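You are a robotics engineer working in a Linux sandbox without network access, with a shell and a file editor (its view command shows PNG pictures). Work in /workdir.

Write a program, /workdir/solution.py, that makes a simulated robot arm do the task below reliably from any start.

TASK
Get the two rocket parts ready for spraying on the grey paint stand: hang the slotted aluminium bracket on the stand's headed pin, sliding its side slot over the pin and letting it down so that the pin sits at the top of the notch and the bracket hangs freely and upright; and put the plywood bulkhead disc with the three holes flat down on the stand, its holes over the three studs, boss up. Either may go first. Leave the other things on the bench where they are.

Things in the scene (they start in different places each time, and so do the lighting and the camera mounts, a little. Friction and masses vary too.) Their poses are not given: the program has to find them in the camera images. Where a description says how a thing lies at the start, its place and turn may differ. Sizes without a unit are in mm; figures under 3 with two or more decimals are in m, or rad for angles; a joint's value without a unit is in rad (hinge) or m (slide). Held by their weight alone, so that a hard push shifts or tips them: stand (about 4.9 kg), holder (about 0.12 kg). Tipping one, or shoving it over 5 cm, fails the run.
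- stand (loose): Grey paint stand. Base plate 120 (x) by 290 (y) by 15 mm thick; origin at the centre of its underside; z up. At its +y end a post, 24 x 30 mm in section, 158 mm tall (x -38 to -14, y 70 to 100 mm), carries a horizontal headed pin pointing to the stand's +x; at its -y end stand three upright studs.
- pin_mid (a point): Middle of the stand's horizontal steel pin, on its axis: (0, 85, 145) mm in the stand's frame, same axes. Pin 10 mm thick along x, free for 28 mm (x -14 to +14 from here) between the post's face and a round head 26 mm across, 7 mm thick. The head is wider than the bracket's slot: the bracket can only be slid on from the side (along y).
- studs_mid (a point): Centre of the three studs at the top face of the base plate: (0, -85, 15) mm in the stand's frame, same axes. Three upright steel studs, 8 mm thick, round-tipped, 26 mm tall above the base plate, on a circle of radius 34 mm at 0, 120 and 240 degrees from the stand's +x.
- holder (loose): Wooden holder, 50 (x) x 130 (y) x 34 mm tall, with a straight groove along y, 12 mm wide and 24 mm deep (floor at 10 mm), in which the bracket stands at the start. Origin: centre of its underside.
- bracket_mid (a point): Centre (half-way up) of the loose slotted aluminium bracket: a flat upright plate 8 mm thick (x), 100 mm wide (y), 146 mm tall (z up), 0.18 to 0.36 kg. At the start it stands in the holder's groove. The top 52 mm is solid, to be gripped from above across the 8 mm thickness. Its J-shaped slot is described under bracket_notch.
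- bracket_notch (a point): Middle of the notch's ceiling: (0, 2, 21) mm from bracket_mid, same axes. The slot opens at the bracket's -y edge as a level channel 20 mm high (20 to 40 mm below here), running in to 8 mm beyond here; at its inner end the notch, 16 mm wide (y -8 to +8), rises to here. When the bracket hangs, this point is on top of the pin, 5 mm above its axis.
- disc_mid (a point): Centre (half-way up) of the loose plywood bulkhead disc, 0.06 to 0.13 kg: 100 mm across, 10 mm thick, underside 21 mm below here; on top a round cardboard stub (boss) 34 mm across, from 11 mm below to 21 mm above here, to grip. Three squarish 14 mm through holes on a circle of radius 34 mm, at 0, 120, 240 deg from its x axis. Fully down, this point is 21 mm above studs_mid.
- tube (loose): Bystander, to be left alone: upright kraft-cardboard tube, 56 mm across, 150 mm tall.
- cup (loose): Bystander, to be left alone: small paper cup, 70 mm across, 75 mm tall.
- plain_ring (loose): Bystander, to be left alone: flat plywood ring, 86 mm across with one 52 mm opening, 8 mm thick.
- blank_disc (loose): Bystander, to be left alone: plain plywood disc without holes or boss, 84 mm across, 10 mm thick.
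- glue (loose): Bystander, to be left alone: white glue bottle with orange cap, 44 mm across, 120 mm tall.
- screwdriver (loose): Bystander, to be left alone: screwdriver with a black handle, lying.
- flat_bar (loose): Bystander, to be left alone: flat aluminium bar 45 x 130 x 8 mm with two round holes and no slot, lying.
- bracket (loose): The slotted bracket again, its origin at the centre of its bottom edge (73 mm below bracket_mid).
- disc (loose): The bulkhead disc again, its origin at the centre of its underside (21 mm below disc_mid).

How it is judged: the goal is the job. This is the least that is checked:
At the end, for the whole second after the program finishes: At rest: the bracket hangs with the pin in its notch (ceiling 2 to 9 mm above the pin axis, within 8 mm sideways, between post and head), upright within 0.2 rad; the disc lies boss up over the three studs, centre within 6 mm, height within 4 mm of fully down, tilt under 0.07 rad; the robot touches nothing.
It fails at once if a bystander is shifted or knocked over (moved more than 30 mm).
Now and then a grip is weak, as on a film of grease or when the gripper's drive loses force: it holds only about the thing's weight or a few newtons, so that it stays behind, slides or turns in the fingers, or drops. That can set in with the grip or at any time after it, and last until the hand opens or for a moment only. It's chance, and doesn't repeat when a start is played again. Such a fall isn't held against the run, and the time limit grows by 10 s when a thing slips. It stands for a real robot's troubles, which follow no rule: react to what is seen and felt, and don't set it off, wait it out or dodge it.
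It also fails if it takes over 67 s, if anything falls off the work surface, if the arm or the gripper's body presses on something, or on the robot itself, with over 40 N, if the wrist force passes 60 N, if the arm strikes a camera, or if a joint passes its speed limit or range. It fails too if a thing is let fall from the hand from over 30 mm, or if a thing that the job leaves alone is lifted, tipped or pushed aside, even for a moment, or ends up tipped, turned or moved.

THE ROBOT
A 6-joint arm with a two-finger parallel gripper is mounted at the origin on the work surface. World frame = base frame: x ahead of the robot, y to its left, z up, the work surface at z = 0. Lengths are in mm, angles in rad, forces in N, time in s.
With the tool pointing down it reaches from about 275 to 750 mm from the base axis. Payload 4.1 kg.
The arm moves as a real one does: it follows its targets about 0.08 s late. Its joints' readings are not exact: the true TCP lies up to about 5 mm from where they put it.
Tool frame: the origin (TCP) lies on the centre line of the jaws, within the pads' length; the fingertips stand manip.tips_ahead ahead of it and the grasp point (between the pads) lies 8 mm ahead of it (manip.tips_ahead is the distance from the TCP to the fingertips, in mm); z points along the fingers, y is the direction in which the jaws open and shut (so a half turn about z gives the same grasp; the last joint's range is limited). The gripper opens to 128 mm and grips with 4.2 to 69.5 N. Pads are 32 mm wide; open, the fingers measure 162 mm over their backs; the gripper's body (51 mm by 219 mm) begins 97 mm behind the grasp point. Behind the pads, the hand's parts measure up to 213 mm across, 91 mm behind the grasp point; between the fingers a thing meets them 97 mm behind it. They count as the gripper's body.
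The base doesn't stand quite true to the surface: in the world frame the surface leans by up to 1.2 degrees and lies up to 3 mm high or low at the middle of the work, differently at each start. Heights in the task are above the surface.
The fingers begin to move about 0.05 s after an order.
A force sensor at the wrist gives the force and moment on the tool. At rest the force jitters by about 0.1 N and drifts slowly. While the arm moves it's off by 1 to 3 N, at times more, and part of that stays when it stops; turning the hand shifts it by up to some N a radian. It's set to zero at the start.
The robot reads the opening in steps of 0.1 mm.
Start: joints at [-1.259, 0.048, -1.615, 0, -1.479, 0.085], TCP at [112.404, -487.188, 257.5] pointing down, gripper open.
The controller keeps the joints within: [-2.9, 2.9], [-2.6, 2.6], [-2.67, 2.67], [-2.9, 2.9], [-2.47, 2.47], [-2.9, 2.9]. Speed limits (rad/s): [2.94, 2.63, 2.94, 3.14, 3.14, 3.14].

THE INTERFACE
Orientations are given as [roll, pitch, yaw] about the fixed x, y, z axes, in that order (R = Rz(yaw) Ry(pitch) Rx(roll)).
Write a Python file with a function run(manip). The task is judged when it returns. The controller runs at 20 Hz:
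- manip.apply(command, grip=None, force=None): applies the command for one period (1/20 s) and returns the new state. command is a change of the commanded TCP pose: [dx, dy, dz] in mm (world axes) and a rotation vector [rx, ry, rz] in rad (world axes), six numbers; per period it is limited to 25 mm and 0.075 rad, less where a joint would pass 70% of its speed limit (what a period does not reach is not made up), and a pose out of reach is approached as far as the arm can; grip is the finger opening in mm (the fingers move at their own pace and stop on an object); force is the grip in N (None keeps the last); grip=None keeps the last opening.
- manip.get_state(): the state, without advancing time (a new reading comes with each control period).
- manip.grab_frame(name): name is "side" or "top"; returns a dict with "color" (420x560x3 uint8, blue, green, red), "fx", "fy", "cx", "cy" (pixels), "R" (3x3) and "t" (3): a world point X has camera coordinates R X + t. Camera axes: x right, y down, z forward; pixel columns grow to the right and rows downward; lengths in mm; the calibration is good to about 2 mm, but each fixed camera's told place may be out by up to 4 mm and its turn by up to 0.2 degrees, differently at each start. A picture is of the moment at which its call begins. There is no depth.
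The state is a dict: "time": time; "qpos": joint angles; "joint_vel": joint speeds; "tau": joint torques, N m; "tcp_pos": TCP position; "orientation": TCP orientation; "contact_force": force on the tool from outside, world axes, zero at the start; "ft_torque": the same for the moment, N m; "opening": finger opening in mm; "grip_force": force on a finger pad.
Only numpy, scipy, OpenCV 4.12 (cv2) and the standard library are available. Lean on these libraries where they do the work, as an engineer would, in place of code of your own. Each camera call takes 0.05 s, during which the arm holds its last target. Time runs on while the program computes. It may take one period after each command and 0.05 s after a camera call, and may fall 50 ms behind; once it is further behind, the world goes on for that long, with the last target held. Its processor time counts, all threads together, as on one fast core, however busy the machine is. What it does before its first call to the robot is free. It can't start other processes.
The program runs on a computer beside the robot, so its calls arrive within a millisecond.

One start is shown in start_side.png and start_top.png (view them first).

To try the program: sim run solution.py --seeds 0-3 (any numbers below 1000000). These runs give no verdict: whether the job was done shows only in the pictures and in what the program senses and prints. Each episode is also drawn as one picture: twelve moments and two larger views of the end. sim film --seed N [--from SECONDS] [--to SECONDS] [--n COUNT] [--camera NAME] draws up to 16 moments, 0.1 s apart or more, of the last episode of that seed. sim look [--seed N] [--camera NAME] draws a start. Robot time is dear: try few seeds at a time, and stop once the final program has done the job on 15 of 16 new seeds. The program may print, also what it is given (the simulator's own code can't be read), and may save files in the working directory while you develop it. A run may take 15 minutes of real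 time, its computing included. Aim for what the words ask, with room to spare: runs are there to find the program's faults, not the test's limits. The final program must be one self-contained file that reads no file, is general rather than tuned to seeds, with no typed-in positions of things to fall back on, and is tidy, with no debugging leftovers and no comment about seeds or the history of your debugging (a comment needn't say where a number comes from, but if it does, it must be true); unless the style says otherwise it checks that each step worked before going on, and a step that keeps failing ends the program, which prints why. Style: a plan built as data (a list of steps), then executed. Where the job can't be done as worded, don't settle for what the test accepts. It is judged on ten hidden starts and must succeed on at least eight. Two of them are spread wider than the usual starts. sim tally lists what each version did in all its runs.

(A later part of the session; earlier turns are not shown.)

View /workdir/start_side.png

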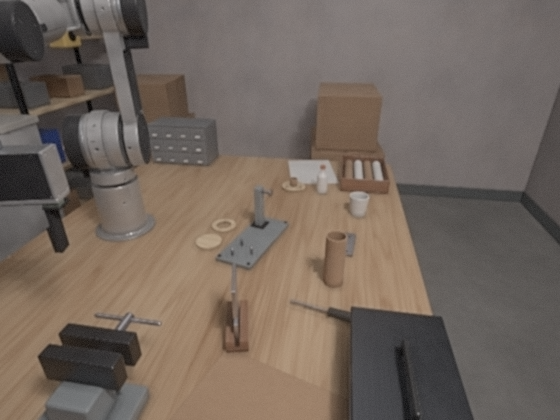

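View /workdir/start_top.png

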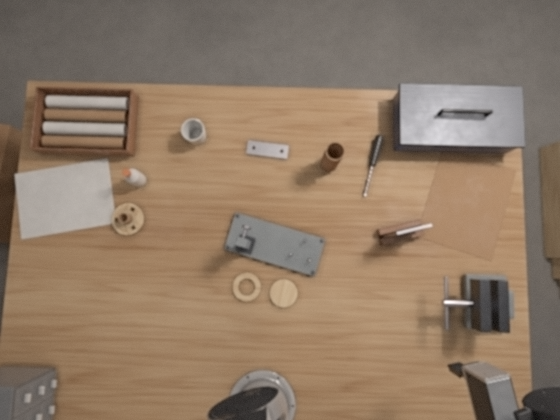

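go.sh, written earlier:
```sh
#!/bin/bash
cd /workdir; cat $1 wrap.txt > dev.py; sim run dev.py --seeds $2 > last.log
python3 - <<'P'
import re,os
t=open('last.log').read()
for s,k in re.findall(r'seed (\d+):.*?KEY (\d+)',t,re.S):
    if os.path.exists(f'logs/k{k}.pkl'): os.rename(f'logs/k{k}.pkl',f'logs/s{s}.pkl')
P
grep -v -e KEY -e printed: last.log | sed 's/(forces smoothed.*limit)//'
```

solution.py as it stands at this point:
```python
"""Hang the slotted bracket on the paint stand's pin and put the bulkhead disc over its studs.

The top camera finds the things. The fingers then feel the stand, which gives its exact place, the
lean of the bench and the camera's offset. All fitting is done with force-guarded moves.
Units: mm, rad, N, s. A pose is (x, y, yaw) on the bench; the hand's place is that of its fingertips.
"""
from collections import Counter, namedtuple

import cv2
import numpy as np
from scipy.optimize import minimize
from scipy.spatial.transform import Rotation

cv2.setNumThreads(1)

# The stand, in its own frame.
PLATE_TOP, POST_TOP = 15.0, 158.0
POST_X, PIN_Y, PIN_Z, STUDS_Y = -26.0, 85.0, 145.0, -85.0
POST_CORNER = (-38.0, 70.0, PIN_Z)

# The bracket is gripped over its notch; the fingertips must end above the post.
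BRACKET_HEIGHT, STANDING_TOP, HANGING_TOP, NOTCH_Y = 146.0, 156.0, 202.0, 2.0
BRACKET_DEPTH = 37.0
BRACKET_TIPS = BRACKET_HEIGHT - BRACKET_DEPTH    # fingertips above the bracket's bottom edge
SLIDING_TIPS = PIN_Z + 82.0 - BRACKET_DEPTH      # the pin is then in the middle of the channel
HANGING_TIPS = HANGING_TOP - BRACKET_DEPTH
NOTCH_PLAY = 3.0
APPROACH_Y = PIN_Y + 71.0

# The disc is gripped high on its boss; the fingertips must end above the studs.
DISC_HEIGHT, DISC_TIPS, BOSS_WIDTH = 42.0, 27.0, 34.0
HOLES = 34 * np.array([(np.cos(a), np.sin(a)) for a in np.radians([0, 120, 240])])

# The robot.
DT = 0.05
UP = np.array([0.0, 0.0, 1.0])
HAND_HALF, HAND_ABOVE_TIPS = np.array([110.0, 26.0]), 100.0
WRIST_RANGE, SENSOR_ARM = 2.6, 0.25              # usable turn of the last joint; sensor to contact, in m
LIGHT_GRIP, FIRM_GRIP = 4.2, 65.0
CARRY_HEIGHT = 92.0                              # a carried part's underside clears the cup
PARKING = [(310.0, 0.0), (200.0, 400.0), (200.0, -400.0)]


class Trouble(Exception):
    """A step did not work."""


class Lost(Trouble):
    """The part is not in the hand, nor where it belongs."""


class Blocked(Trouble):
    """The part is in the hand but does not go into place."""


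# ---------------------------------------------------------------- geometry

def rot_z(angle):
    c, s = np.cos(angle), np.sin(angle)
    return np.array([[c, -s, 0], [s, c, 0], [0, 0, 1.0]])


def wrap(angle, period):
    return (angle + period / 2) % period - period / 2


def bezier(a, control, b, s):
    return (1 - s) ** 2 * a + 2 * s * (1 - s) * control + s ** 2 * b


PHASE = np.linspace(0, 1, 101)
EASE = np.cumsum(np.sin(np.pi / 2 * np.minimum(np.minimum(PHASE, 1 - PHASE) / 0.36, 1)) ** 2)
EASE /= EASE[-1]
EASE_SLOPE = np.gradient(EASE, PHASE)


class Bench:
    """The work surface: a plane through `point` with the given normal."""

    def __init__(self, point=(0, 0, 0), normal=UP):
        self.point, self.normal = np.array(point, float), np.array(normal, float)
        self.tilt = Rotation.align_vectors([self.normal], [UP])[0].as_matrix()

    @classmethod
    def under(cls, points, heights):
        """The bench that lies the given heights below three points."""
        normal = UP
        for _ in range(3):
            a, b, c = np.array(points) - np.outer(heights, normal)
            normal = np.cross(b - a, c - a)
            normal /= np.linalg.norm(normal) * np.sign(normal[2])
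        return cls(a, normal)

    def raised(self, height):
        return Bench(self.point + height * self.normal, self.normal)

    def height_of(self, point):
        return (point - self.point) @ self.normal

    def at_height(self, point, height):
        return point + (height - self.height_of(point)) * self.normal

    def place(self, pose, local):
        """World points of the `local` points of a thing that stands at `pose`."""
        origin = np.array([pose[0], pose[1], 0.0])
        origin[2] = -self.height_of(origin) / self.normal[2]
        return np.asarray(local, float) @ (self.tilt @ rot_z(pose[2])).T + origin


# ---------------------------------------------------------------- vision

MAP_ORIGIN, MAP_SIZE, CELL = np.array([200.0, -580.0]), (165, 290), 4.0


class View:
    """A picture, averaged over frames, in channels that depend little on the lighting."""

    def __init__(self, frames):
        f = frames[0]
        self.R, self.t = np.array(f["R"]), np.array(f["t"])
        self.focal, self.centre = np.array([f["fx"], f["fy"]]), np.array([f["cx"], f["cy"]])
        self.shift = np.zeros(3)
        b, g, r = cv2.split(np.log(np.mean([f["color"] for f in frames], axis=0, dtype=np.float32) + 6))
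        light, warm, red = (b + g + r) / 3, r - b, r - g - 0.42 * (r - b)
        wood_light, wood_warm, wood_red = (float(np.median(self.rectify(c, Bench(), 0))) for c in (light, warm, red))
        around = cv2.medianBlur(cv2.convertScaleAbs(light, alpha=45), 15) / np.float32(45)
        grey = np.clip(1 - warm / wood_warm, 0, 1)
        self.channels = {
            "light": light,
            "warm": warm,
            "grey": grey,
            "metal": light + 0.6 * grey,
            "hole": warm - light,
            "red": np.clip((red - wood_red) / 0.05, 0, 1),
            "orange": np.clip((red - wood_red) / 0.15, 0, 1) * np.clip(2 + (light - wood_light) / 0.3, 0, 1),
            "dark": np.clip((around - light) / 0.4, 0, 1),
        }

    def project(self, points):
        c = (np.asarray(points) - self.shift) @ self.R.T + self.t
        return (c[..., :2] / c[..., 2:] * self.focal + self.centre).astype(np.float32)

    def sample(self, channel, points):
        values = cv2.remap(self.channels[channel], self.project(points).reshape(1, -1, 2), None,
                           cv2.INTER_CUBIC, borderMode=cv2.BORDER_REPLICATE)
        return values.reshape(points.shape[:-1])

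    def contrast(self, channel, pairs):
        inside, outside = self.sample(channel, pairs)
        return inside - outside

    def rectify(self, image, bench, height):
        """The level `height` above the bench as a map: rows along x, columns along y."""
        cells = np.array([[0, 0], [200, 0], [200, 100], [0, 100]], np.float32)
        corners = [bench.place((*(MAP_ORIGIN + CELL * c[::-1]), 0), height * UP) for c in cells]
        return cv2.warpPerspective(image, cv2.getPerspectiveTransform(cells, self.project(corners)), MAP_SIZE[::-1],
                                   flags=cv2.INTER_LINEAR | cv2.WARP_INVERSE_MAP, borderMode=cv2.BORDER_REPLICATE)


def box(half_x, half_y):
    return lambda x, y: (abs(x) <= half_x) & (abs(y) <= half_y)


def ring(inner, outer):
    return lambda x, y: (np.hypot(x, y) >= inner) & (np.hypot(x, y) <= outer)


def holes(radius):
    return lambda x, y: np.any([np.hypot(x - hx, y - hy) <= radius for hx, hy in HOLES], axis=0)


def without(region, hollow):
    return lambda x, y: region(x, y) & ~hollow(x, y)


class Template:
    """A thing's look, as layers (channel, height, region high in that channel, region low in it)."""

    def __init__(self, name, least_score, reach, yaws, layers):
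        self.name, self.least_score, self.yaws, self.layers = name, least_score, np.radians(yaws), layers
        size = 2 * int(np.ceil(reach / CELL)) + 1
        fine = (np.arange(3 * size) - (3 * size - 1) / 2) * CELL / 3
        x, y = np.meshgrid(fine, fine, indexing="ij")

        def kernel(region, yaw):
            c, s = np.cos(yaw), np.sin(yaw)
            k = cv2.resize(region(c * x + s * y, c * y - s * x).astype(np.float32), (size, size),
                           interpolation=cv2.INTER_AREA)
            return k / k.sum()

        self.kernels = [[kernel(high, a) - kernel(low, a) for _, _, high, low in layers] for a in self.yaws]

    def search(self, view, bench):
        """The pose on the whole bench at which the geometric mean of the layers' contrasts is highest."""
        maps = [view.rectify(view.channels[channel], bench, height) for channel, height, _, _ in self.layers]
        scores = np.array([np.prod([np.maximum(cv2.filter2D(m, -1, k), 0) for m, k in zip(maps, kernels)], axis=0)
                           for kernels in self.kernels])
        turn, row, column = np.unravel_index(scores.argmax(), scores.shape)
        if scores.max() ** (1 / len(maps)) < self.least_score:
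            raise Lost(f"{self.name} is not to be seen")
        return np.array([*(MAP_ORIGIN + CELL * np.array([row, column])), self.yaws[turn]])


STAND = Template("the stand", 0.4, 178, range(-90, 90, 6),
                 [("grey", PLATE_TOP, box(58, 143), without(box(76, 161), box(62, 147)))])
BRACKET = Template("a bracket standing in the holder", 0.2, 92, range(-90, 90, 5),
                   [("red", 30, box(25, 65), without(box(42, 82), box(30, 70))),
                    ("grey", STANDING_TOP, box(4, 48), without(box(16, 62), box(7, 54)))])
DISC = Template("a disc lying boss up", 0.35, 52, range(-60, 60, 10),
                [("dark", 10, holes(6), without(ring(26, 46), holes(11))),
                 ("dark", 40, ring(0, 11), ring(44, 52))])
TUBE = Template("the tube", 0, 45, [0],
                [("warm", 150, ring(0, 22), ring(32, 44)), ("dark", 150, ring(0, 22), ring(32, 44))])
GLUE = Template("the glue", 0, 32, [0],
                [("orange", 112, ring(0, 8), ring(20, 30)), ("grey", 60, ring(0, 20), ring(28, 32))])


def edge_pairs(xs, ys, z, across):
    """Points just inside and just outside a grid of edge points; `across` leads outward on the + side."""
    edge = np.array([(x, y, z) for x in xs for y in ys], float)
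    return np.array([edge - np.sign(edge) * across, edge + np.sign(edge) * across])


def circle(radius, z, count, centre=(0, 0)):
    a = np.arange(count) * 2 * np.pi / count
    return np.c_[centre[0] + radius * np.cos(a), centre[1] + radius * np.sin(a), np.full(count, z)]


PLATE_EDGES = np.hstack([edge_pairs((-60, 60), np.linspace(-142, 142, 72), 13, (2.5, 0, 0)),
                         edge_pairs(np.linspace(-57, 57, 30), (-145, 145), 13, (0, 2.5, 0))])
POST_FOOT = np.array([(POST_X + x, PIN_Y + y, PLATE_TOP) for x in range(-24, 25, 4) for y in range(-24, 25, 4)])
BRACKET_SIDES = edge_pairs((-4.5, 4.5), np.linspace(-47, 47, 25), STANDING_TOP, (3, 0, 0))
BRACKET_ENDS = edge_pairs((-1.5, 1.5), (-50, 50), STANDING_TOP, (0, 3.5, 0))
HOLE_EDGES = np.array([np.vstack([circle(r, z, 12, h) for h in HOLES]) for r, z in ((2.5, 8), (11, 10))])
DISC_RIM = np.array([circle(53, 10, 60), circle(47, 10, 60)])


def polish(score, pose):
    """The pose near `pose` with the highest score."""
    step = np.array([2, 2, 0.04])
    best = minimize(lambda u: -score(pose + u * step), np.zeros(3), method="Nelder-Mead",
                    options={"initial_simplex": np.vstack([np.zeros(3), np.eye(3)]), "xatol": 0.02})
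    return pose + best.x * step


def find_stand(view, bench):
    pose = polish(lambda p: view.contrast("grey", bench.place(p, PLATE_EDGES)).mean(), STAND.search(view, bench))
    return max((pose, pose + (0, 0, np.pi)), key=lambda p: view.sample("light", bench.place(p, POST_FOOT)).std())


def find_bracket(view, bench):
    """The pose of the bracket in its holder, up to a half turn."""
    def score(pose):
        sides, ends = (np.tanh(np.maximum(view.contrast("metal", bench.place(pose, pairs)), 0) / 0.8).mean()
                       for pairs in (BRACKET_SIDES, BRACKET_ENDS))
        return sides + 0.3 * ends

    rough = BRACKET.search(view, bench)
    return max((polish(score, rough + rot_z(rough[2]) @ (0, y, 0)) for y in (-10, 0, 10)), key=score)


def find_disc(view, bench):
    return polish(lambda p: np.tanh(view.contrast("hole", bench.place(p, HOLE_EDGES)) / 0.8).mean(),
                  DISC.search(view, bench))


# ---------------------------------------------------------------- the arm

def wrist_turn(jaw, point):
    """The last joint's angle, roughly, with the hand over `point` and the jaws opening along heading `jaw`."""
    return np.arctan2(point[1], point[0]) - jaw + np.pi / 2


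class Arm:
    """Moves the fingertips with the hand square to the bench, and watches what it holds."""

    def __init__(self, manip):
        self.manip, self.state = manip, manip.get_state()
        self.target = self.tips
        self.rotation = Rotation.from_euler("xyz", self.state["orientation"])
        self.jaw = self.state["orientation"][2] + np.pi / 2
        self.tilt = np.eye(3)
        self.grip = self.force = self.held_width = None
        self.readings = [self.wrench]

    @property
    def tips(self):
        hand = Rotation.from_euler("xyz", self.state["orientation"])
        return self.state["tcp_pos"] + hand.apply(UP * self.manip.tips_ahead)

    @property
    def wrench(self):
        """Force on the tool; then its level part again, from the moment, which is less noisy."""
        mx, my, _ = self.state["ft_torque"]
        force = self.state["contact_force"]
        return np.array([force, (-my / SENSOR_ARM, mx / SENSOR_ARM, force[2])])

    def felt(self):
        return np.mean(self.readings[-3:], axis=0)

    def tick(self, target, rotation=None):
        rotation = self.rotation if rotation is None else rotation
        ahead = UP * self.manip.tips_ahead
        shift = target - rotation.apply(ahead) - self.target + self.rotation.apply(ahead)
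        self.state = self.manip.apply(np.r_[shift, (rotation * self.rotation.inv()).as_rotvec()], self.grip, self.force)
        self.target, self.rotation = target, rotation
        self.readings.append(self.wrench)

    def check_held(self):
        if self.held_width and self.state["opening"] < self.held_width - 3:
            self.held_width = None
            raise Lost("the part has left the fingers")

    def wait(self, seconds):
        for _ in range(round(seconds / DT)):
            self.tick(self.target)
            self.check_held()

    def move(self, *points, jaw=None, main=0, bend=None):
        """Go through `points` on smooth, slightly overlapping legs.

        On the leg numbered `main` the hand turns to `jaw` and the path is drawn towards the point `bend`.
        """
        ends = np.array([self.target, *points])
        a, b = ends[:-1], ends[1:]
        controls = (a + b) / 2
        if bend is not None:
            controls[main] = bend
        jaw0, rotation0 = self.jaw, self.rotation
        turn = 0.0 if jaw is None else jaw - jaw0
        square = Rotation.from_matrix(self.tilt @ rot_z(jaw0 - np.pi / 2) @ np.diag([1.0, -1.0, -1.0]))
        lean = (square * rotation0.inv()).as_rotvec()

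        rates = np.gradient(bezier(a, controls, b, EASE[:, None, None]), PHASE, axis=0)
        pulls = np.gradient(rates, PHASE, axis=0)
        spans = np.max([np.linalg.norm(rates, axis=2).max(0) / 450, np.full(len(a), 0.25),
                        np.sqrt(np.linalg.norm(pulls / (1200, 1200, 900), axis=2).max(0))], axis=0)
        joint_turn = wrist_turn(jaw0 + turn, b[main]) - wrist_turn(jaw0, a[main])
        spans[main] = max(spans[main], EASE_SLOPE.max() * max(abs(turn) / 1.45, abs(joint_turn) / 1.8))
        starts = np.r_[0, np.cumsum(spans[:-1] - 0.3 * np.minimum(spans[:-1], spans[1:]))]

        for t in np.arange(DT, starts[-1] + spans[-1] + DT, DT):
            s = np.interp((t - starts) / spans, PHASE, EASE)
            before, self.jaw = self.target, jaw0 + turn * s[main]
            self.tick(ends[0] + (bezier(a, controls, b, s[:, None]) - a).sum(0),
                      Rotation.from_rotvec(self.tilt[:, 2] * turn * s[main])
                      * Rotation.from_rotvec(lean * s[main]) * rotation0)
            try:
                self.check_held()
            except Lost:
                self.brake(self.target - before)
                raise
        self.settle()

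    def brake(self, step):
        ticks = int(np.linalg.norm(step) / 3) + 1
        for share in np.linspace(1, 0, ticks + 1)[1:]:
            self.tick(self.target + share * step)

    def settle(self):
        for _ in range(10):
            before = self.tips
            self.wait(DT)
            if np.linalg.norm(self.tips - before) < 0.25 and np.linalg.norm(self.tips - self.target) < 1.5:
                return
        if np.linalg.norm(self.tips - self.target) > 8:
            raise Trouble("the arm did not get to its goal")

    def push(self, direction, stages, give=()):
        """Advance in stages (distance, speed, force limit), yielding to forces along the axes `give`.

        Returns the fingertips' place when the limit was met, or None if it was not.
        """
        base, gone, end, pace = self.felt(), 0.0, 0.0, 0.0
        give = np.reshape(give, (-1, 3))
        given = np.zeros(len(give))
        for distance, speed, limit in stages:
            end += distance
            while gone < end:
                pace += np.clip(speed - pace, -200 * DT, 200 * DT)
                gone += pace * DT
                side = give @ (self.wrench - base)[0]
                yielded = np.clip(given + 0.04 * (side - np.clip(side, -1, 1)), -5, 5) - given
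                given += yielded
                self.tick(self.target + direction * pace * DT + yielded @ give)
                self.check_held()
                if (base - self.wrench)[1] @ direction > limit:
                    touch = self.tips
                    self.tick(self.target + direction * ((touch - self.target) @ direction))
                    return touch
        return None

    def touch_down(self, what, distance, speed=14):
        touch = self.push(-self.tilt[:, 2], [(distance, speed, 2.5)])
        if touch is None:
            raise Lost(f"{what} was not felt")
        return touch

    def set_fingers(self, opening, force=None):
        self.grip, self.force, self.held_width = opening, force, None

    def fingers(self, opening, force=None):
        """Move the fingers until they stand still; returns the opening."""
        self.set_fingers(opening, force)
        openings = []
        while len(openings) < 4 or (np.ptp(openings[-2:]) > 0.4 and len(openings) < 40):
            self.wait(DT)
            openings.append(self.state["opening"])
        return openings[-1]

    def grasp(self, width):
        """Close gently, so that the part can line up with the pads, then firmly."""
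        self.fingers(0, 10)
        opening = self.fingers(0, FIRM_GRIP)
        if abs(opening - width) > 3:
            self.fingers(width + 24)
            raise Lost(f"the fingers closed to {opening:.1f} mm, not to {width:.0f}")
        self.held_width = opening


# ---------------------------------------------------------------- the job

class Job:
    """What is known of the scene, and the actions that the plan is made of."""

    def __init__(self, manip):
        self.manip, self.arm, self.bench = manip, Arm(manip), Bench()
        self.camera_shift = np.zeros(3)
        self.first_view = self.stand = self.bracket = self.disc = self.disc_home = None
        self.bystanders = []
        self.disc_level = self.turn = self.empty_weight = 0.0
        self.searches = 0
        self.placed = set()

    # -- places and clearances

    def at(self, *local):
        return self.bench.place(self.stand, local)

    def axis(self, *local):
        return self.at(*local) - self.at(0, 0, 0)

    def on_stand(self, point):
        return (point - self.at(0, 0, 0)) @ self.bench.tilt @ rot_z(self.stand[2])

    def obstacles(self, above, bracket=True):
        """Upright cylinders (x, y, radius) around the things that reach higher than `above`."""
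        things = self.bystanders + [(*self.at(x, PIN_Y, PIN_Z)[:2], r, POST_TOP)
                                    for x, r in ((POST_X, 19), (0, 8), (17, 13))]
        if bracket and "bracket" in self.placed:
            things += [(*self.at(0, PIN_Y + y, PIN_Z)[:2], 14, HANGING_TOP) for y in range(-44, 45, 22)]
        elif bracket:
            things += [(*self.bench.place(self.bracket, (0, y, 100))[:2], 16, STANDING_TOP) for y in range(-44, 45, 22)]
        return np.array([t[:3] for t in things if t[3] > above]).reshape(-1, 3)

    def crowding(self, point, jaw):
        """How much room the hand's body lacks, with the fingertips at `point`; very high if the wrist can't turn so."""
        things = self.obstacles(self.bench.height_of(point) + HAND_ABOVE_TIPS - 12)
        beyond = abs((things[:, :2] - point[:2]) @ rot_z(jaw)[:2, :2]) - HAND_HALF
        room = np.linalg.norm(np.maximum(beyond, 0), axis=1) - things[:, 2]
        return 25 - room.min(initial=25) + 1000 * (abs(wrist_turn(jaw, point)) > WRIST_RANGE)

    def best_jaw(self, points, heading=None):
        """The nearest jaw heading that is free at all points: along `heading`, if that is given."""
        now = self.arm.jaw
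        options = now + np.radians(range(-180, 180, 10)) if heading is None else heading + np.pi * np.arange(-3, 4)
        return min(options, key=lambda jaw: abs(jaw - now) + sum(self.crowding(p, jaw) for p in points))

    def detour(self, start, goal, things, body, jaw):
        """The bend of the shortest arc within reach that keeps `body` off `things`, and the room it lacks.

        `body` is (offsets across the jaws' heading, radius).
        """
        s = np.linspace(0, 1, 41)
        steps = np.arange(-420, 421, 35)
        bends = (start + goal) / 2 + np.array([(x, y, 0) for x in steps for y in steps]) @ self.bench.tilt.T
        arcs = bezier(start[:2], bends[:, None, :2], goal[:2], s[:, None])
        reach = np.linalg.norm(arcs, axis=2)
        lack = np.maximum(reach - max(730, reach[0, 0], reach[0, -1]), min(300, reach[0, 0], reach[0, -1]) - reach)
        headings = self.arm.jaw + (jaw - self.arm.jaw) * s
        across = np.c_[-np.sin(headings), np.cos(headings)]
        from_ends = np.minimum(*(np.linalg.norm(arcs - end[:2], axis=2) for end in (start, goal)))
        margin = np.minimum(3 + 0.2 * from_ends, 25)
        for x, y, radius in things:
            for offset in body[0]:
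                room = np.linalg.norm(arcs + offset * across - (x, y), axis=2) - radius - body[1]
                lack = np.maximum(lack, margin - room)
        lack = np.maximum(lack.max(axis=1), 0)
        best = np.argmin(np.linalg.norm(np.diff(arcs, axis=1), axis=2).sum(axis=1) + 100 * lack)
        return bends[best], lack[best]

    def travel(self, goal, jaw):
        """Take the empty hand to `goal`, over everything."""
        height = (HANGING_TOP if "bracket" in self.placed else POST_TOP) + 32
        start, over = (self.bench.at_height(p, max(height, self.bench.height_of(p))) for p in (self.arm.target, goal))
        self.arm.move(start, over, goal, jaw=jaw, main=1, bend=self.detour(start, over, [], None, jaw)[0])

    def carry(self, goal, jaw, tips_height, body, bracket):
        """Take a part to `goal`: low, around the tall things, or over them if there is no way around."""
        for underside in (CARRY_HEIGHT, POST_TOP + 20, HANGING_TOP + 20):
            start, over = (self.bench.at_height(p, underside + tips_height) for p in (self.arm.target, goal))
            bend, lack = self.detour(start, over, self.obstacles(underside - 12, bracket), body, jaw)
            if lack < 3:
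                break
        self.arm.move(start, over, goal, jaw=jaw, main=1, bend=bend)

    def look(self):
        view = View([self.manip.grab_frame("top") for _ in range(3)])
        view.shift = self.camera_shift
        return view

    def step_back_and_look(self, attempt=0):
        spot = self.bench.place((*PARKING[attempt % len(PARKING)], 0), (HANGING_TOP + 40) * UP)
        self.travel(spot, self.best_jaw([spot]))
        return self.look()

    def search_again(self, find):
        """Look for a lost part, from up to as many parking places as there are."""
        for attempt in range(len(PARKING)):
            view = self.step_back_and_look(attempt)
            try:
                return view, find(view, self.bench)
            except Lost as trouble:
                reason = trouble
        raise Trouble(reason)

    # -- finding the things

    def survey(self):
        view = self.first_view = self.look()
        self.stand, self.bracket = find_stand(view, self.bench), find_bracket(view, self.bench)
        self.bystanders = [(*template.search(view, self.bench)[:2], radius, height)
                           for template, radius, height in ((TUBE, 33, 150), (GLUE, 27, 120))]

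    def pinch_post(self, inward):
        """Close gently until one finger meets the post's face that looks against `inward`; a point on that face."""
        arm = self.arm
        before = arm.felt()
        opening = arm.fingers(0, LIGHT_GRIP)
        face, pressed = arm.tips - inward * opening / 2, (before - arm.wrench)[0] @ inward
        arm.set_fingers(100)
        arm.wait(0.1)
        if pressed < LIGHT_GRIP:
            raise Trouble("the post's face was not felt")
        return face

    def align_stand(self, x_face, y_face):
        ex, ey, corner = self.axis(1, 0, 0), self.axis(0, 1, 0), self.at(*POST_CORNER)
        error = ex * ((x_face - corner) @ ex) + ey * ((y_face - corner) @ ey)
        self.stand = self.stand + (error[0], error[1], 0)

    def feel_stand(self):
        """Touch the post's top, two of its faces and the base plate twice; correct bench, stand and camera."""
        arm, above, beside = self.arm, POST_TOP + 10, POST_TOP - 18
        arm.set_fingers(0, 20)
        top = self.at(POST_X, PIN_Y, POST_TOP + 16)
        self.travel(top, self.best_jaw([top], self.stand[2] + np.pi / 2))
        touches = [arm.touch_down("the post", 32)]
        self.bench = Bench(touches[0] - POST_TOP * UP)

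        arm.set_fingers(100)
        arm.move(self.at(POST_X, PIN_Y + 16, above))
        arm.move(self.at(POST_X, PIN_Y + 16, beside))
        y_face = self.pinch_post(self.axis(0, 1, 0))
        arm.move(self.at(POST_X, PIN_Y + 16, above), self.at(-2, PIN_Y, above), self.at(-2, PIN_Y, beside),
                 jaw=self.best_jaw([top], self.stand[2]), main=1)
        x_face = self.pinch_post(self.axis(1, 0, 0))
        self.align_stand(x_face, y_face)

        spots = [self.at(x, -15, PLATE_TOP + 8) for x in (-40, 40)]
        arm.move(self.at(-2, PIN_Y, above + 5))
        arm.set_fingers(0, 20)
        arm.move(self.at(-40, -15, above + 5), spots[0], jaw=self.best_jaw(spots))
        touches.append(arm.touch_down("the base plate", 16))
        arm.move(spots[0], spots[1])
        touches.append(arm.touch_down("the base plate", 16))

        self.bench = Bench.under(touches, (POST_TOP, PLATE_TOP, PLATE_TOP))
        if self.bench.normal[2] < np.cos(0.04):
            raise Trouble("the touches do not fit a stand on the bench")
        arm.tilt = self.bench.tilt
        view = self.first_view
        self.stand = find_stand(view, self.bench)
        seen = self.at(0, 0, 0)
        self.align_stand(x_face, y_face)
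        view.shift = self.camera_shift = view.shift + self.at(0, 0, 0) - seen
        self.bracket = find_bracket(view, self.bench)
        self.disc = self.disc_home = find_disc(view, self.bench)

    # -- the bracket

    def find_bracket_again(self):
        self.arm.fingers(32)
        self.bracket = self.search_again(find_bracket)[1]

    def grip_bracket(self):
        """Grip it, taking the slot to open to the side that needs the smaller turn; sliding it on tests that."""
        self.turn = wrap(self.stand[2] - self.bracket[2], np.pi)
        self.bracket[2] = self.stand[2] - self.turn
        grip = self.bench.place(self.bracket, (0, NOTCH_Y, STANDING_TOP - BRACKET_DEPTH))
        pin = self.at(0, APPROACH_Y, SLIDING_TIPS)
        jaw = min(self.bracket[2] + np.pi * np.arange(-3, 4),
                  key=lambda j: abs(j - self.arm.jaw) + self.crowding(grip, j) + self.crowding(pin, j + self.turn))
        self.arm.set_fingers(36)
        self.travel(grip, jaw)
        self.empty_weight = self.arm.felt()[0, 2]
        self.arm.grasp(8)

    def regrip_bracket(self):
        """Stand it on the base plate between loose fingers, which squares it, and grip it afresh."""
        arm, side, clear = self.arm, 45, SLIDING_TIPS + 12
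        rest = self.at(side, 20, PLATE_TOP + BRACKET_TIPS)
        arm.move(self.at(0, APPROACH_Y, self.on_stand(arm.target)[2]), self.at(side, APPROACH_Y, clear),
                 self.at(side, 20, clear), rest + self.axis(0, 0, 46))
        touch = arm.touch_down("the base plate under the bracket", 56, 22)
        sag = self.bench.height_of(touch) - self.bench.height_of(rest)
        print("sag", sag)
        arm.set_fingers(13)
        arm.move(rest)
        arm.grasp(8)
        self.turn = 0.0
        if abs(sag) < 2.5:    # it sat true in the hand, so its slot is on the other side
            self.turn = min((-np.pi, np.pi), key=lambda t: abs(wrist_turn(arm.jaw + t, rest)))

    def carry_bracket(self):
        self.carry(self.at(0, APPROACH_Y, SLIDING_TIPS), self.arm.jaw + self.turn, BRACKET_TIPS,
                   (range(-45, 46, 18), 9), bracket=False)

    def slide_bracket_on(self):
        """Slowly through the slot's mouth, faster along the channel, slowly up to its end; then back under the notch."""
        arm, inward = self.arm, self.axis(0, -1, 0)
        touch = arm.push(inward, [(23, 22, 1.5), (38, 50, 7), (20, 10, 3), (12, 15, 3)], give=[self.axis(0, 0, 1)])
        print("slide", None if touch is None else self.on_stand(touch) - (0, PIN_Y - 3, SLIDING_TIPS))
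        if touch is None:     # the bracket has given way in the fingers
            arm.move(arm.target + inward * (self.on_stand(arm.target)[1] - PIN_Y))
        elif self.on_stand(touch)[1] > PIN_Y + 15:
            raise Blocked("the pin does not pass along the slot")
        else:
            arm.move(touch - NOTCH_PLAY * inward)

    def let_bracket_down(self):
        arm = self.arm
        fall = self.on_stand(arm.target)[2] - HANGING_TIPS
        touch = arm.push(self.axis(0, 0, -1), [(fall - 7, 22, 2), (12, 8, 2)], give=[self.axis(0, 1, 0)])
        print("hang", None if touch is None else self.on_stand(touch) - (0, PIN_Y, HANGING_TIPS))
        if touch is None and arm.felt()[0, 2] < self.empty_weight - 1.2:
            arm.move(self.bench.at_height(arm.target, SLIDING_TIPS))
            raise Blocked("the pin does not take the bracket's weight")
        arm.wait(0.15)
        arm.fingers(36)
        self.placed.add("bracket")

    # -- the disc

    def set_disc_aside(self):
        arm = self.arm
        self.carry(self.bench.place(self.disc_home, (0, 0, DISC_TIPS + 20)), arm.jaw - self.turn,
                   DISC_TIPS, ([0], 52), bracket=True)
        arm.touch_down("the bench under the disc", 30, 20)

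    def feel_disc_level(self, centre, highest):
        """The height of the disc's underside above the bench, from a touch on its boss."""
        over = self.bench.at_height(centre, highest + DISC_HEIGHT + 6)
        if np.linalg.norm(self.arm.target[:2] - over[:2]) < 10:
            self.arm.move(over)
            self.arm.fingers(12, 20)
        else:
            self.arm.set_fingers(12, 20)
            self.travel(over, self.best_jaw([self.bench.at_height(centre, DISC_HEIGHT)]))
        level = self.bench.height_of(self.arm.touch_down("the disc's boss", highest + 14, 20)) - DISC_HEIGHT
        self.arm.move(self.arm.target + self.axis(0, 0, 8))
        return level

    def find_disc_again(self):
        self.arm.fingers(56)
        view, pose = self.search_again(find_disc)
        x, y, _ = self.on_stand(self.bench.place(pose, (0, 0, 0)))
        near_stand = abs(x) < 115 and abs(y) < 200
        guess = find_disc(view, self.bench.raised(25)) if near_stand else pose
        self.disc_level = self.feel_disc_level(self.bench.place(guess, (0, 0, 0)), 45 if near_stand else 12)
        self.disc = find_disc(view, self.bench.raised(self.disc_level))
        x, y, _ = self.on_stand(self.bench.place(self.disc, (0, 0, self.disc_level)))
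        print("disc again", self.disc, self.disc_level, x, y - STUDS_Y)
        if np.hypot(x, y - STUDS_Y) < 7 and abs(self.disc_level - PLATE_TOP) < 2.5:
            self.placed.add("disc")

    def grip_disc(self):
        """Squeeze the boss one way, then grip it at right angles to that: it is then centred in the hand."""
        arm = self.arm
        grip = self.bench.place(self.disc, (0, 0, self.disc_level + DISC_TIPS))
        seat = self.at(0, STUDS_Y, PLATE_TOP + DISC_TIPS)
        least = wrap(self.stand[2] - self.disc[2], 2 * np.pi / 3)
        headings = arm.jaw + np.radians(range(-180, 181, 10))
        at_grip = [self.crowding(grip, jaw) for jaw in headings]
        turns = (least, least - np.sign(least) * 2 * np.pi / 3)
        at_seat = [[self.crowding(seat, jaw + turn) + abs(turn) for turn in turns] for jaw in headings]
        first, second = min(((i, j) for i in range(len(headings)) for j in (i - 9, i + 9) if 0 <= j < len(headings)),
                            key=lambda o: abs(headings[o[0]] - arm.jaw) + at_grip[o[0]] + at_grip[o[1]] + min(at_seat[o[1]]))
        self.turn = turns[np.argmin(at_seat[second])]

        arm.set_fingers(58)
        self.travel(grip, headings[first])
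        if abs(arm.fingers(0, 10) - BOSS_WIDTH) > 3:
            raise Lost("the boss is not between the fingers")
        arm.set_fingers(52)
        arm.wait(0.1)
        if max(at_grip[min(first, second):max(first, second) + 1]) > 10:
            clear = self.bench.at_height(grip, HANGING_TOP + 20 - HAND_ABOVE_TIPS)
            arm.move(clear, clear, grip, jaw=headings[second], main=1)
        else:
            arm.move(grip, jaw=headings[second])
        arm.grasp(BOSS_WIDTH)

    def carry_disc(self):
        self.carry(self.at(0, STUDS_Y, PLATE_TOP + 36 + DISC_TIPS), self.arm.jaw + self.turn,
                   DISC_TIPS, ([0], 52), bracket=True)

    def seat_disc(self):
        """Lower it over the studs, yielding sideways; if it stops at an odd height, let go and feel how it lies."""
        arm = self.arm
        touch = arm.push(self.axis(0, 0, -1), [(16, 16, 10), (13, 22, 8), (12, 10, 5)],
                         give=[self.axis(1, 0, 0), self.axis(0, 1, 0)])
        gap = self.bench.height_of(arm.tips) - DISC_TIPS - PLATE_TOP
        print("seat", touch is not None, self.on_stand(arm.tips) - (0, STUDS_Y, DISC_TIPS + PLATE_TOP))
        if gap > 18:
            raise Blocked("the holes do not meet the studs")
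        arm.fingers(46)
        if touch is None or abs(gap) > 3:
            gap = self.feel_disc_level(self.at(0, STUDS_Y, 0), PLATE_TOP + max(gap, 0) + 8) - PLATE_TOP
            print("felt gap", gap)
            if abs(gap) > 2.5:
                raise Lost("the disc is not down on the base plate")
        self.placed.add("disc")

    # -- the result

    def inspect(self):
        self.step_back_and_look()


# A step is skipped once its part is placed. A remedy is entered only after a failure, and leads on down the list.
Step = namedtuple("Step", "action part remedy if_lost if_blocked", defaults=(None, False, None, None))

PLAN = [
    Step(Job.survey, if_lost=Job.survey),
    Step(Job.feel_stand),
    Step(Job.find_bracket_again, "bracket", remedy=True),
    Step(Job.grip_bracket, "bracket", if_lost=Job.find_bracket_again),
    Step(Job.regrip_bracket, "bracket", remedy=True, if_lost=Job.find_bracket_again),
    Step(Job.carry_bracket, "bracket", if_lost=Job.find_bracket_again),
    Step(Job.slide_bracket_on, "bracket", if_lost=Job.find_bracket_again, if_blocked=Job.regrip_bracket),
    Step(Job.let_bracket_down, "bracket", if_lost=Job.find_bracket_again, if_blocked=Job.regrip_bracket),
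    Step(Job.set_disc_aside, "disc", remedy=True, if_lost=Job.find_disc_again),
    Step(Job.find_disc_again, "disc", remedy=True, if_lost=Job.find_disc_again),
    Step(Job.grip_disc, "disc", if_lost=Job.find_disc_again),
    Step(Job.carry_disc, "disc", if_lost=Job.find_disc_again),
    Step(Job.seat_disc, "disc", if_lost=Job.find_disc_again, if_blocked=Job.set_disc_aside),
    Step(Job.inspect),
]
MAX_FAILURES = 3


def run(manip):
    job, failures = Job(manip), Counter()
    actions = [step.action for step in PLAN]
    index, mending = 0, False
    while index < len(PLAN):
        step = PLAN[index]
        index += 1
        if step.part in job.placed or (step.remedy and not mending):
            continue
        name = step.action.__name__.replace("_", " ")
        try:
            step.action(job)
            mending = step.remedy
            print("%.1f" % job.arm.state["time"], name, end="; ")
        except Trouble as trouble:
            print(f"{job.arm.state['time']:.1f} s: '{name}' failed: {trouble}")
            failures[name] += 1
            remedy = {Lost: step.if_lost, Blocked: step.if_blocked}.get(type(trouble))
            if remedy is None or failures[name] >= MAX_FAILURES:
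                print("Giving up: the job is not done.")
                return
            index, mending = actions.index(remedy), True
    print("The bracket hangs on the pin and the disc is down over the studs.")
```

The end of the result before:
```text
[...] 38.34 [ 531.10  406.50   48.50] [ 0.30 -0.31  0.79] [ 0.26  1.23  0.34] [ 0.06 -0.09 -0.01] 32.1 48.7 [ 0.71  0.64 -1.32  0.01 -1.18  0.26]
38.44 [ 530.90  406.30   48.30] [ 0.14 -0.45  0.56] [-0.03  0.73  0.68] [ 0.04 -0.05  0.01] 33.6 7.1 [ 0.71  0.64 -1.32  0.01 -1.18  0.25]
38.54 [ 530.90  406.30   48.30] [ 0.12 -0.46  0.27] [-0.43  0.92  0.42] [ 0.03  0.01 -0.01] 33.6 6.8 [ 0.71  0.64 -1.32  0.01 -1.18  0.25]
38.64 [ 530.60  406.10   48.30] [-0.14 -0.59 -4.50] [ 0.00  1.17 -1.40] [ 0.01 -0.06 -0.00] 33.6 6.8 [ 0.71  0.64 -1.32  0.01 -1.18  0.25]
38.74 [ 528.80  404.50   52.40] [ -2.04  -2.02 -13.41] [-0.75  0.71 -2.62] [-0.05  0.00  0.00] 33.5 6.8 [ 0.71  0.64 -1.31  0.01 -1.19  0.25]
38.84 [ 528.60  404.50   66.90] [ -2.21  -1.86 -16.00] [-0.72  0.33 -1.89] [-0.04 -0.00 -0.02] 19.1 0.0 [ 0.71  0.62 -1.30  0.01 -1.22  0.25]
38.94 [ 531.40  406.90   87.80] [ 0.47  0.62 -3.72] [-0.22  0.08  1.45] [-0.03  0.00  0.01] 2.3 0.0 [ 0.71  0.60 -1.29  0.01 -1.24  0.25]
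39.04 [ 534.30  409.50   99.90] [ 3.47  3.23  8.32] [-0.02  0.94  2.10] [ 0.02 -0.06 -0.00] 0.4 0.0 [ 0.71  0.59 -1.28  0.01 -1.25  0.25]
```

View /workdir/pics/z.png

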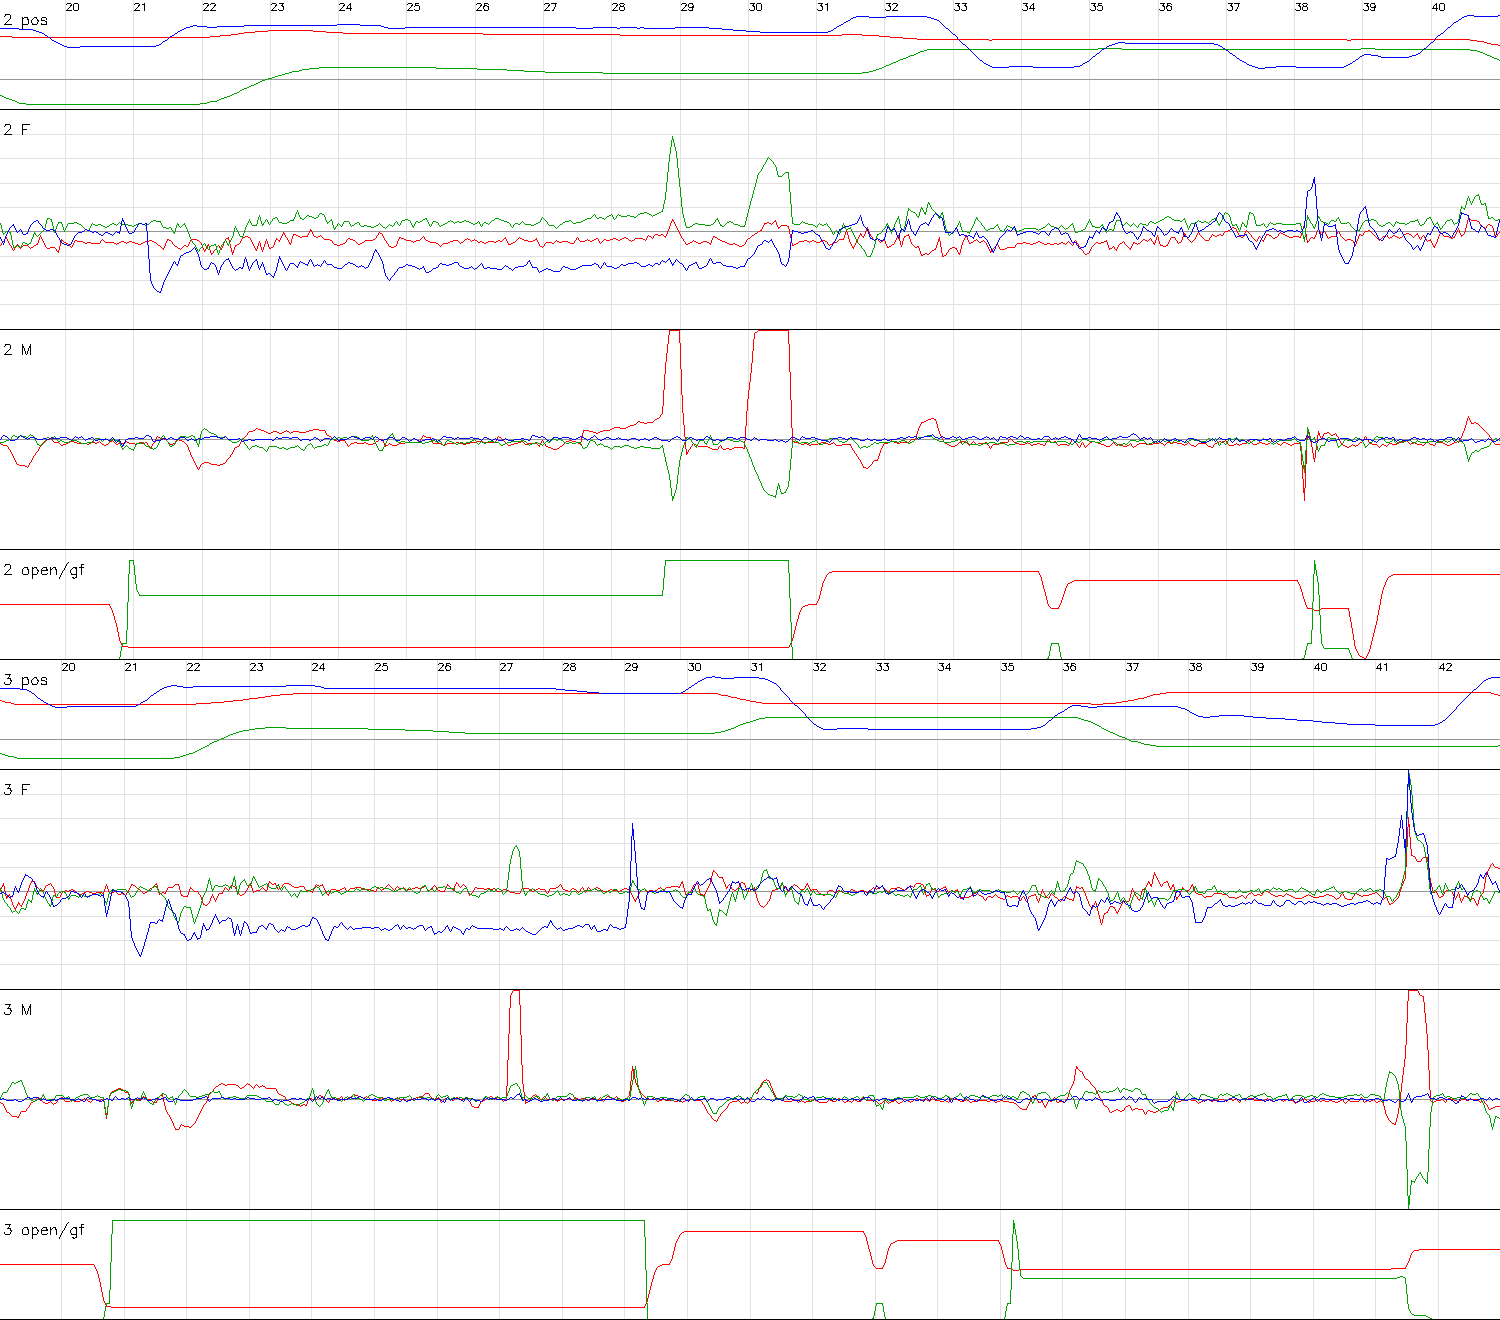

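```bash
cd /workdir; cat > ed.py <<'E'
def edit(pairs,path='/workdir/solution.py'):
    s=open(path).read()
    for a,b in pairs:
        assert s.count(a)==1,(s.count(a),a)
        s=s.replace(a,b)
    open(path,'w').write(s)
def between(a,b,path='/workdir/solution.py'):
    s=open(path).read(); i=s.index(a); return s[i:s.index(b,i)]
E
python3 - <<'E'
from ed import *
edit([
(between("PHASE = np","\n\nclass Bench"),'''# Ways to go from 0 to 1 smoothly, with shorter or longer ramps.
PHASE = np.linspace(0, 1, 101)
EASES = np.cumsum(np.sin(np.pi / 2 * np.minimum(np.minimum(PHASE, 1 - PHASE) / [[0.2], [0.3], [0.42]], 1)) ** 2, axis=1)
EASES /= EASES[:, -1:]


def timing(curve, turn):
    """The shortest time, and its ease, for a curve (a, control, b) on which the hand turns by `turn`."""
    def span(ease):
        rate = np.gradient(bezier(*curve, ease[:, None]), PHASE, axis=0)
        pull = np.gradient(rate, PHASE, axis=0)
        return max(np.linalg.norm(rate, axis=1).max() / SPEED, np.linalg.norm(pull / ACCELERATION, axis=1).max() ** 0.5,
                   np.gradient(ease, PHASE).max() * turn / TURN_SPEED, 0.25 * np.any(abs(rate) > 1), DT)

    ease = min(EASES, key=span)
    return span(ease), ease
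'''),
("LIGHT_GRIP, FIRM","SPEED, TURN_SPEED, ACCELERATION = 470.0, 1.45, (1400.0, 1400.0, 1000.0)\nLIGHT_GRIP, FIRM"),
(between("        rates = np.gradient(bezier(a","        starts = np.r_"),'''        turns = np.zeros(len(a))
        turns[main] = max(abs(turn), 0.85 * abs(wrist_turn(jaw0 + turn, b[main]) - wrist_turn(jaw0, a[main])))
        spans, eases = map(np.array, zip(*map(timing, zip(a, controls, b), turns)))
'''),
("s = np.interp((t - starts) / spans, PHASE, EASE)","s = np.array([np.interp(phase, PHASE, ease) for phase, ease in zip((t - starts) / spans, eases)])"),
(between("        for _ in range(10):\n            before","    def push"),'''        places = [self.tips]
        while len(places) < 3 or (np.ptp(places[-3:], axis=0).max() > 0.7 and len(places) < 12):
            self.wait(DT)
            places.append(self.tips)
        if np.linalg.norm(self.tips - self.target) > 8:
            raise Trouble("the arm did not get to its goal")

'''),
(between("    def grasp(self","\n\n# ------"),'''    @property
    def weak(self):
        return self.state["grip_force"] < 0.9 * FIRM_GRIP

    def grasp(self, width):
        """Close gently, so that the part can line up with the pads, then firmly; again if the grip reads weak."""
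        for _ in range(MAX_FAILURES):
            self.fingers(0, 10)
            opening = self.fingers(0, FIRM_GRIP)
            if abs(opening - width) > 3:
                raise Lost(f"the fingers closed to {opening:.1f} mm, not to {width:.0f}")
            if not self.weak:
                self.held_width = opening
                return
            print(f"{self.state['time']:.1f} s: the grip is weak")
            self.fingers(width + 7)
        raise Lost("no firm grip was had")
'''),
("MAX_FAILURES = 3\n",""),
("(200.0, -400.0)]\n","(200.0, -400.0)]\nMAX_FAILURES = 3\n"),
("        arm.set_fingers(100)\n        arm.wait(0.1)\n","        arm.set_fingers(124)\n        arm.wait(0.1)\n"),
(between("        arm.set_fingers(100)\n        arm.move(self.at(POST_X","        touches.append"),'''        arm.set_fingers(100)
        arm.move(self.at(POST_X, PIN_Y, above), self.at(-18, PIN_Y + 15, above), self.at(-18, PIN_Y + 15, beside))
        y_face = self.pinch_post(self.axis(0, 1, 0))
        arm.move(self.at(-4, PIN_Y, beside), jaw=self.best_jaw([top], self.stand[2]))
        x_face = self.pinch_post(self.axis(1, 0, 0))
        self.align_stand(x_face, y_face)

        spots = [self.at(x, -15, PLATE_TOP + 8) for x in (-40, 40)]
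        arm.move(self.at(-4, PIN_Y, above + 4), self.at(-40, -15, above + 4), jaw=self.best_jaw(spots), main=1)
        arm.set_fingers(0, 20)
        arm.move(spots[0])
'''),
("self.disc_level = self.turn = self.empty_weight = 0.0\n        self.searches = 0\n","self.disc_level = self.turn = self.empty_weight = 0.0\n        self.high = 0.0               # how much higher than meant the fingers sit on the part they hold\n        self.slot_in_doubt = False\n"),
("        self.arm.grasp(8)\n","        self.grasp(BRACKET_THICKNESS, grip)\n"),
("        arm.grasp(8)\n","        self.grasp(BRACKET_THICKNESS, rest)\n"),
("        arm.grasp(BOSS_WIDTH)\n","        self.grasp(BOSS_WIDTH, grip)\n"),
("BRACKET_DEPTH = 37.0","BRACKET_THICKNESS, BRACKET_DEPTH = 8.0, 38.0"),
("    def look(self):","""    def grasp(self, width, meant):
        self.arm.grasp(width)
        self.high = (self.arm.tips - meant) @ self.bench.normal

    def look(self):"""),
("self.bench.height_of(rest)\n","self.bench.height_of(rest) - self.high\n"),
("if abs(sag) < 2.5:    # it sat","if self.slot_in_doubt and abs(sag) < 2.5:    # it sat"),
(between("        self.carry(self.at(0, APPROACH_Y","    def slide_bracket_on"),'''        self.slot_in_doubt = False
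        self.carry(self.at(0, APPROACH_Y, SLIDING_TIPS + self.high), self.arm.jaw + self.turn, BRACKET_TIPS,
                   (range(-45, 46, 18), 9), bracket=False)
        if self.arm.weak:
            raise Blocked("the grip has become too weak to feel the way")

'''),
("[(23, 22, 1.5), (38","[(6, 22, 1.5), (17, 22, 0.6), (38"),
("""            raise Blocked("the pin does not pass""","""            self.slot_in_doubt = abs(self.on_stand(touch)[1] - MOUTH_Y) < 6 and not arm.weak
            raise Blocked("the pin does not pass"""),
("APPROACH_Y = PIN_Y + 71.0","MOUTH_Y = PIN_Y + 57.0                           # here the bracket's leading edge comes to the pin\nAPPROACH_Y = MOUTH_Y + 14.0"),
("[(fall - 7, 22, 2), (12, 8, 2)]","[(fall - 7, 24, 2), (11, 10, 2)]"),
("(0, PIN_Y, HANGING_TIPS))","(0, PIN_Y, HANGING_TIPS + self.high), self.high)"),
("- DISC_TIPS - PLATE_TOP\n","- DISC_TIPS - self.high - PLATE_TOP\n"),
("(0, STUDS_Y, DISC_TIPS + PLATE_TOP))","(0, STUDS_Y, DISC_TIPS + PLATE_TOP+self.high), self.high)"),
('''"bracket", if_lost=Job.find_bracket_again),
    Step(Job.slide''','''"bracket", if_lost=Job.find_bracket_again, if_blocked=Job.regrip_bracket),
    Step(Job.slide'''),
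("        self.step_back_and_look()\n","        self.step_back_and_look()\n        [self.manip.grab_frame('side') for _ in range(3)]; print('ST',list(map(float,[*self.stand,*self.bench.point,*self.bench.normal,*self.camera_shift])))\n"),
("        view = self.first_view = self.look()\n","        view = self.first_view = self.look()\n        [self.manip.grab_frame('side') for _ in range(3)]\n"),
])
E
sed -i 's/grep -v -e KEY/cat last.log >> all.log; grep -v -e "ST \\[" -e drawn -e KEY/' go.sh; sed -i "s/print('ST',/print('\\\\nST',/" solution.py; time ./go.sh solution.py 4-11
```

```text
seed 4: ran (10.07 s, 0.32 s of it while the program computed)
  peaks : {'wrist_N': 16.66, 'joint_speed': 0.45}
    0.0 survey; 8.8 s: 'feel stand' failed: the post's face was not felt
    Giving up: the job is not done.
seed 5: ran (41.71 s, 0.61 s of it while the program computed)
  peaks : {'wrist_N': 24.22, 'joint_speed': 0.52}
    0.0 survey; 14.8 feel stand; 18.3 s: the grip is weak
    18.9 grip bracket; 20.9 carry bracket; slide [0.057 1.064 2.453]
    24.1 slide bracket on; hang [ 0.129  0.953 -0.06 ] 2.1428352133785107
    26.2 let bracket down; 31.8 s: the grip is weak
    32.5 grip disc; 35.2 carry disc; seat True [ 0.032 -0.004  0.988] 0.08235340941688943
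    37.8 seat disc; 
    40.1 inspect; The bracket hangs on the pin and the disc is down over the studs.
    WEAK 31.81 31.81 1
seed 6: ran (10.07 s, 0.33 s of it while the program computed)
  peaks : {'wrist_N': 15.25, 'joint_speed': 0.45}
    0.0 survey; 8.8 s: 'feel stand' failed: the post's face was not felt
    Giving up: the job is not done.
seed 7: ran (42.75 s, 0.6 s of it while the program computed)
  peaks : {'wrist_N': 24.94, 'joint_speed': 0.52}
    0.0 survey; 14.5 feel stand; 18.3 grip bracket; 22.1 carry bracket; slide [ 0.24  -0.491  1.795]
    25.5 slide bracket on; hang [ 0.528 -0.912  0.222] 1.237085081378046
    27.6 let bracket down; 32.8 grip disc; 36.0 carry disc; seat True [ 0.303 -0.392 -0.172] 0.23592680979767283
    38.7 seat disc; 
    41.1 inspect; The bracket hangs on the pin and the disc is down over the studs.
seed 8: ran (39.07 s, 0.62 s of it while the program computed)
  peaks : {'wrist_N': 28.23, 'joint_speed': 0.47}
    0.0 survey; 13.9 feel stand; 17.4 grip bracket; 19.5 carry bracket; slide [-0.158 -1.377  1.044]
    22.9 slide bracket on; hang [-0.17  -1.448 -0.364] 1.0022918705779225
    25.0 let bracket down; 30.4 grip disc; 32.7 carry disc; seat True [0.068 0.155 0.871] 0.10396477241068834
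    35.3 seat disc; 
    37.5 inspect; The bracket hangs on the pin and the disc is down over the studs.
seed 9: ran (40.02 s, 0.67 s of it while the program computed)
  peaks : {'wrist_N': 20.29, 'joint_speed': 0.54}
    0.0 survey; 14.4 feel stand; 18.3 grip bracket; 20.2 carry bracket; slide [-0.15  2.17  0.5 ]
    23.3 slide bracket on; hang [-0.153  2.165 -0.346] 0.5789027159510771
    25.4 let bracket down; 30.9 grip disc; 33.4 carry disc; seat True [0.014 0.194 0.413] -0.008133279974080022
    36.1 seat disc; 
    38.4 inspect; The bracket hangs on the pin and the disc is down over the studs.
seed 10: ran (41.28 s, 0.63 s of it while the program computed)
  peaks : {'wrist_N': 32.78, 'joint_speed': 0.55}
    0.0 survey; 14.5 feel stand; 17.9 grip bracket; 21.2 carry bracket; slide None
    26.2 slide bracket on; hang [ 0.453 -0.572 23.738] 2.6412601783736
    27.0 let bracket down; 31.9 grip disc; 34.8 carry disc; seat True [ 0.36  -0.637 -0.339] 0.6230101755976685
    37.5 seat disc; 
    39.7 inspect; The bracket hangs on the pin and the disc is down over the studs.
seed 11: ran (10.1 s, 0.3 s of it while the program computed)
  peaks : {'wrist_N': 20.24, 'joint_speed': 0.47}
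    0.0 survey; 8.8 s: 'feel stand' failed: the post's face was not felt
    Giving up: the job is not done.
8 run

real	1m16.079s
user	0m0.050s
sys	0m0.026s
```

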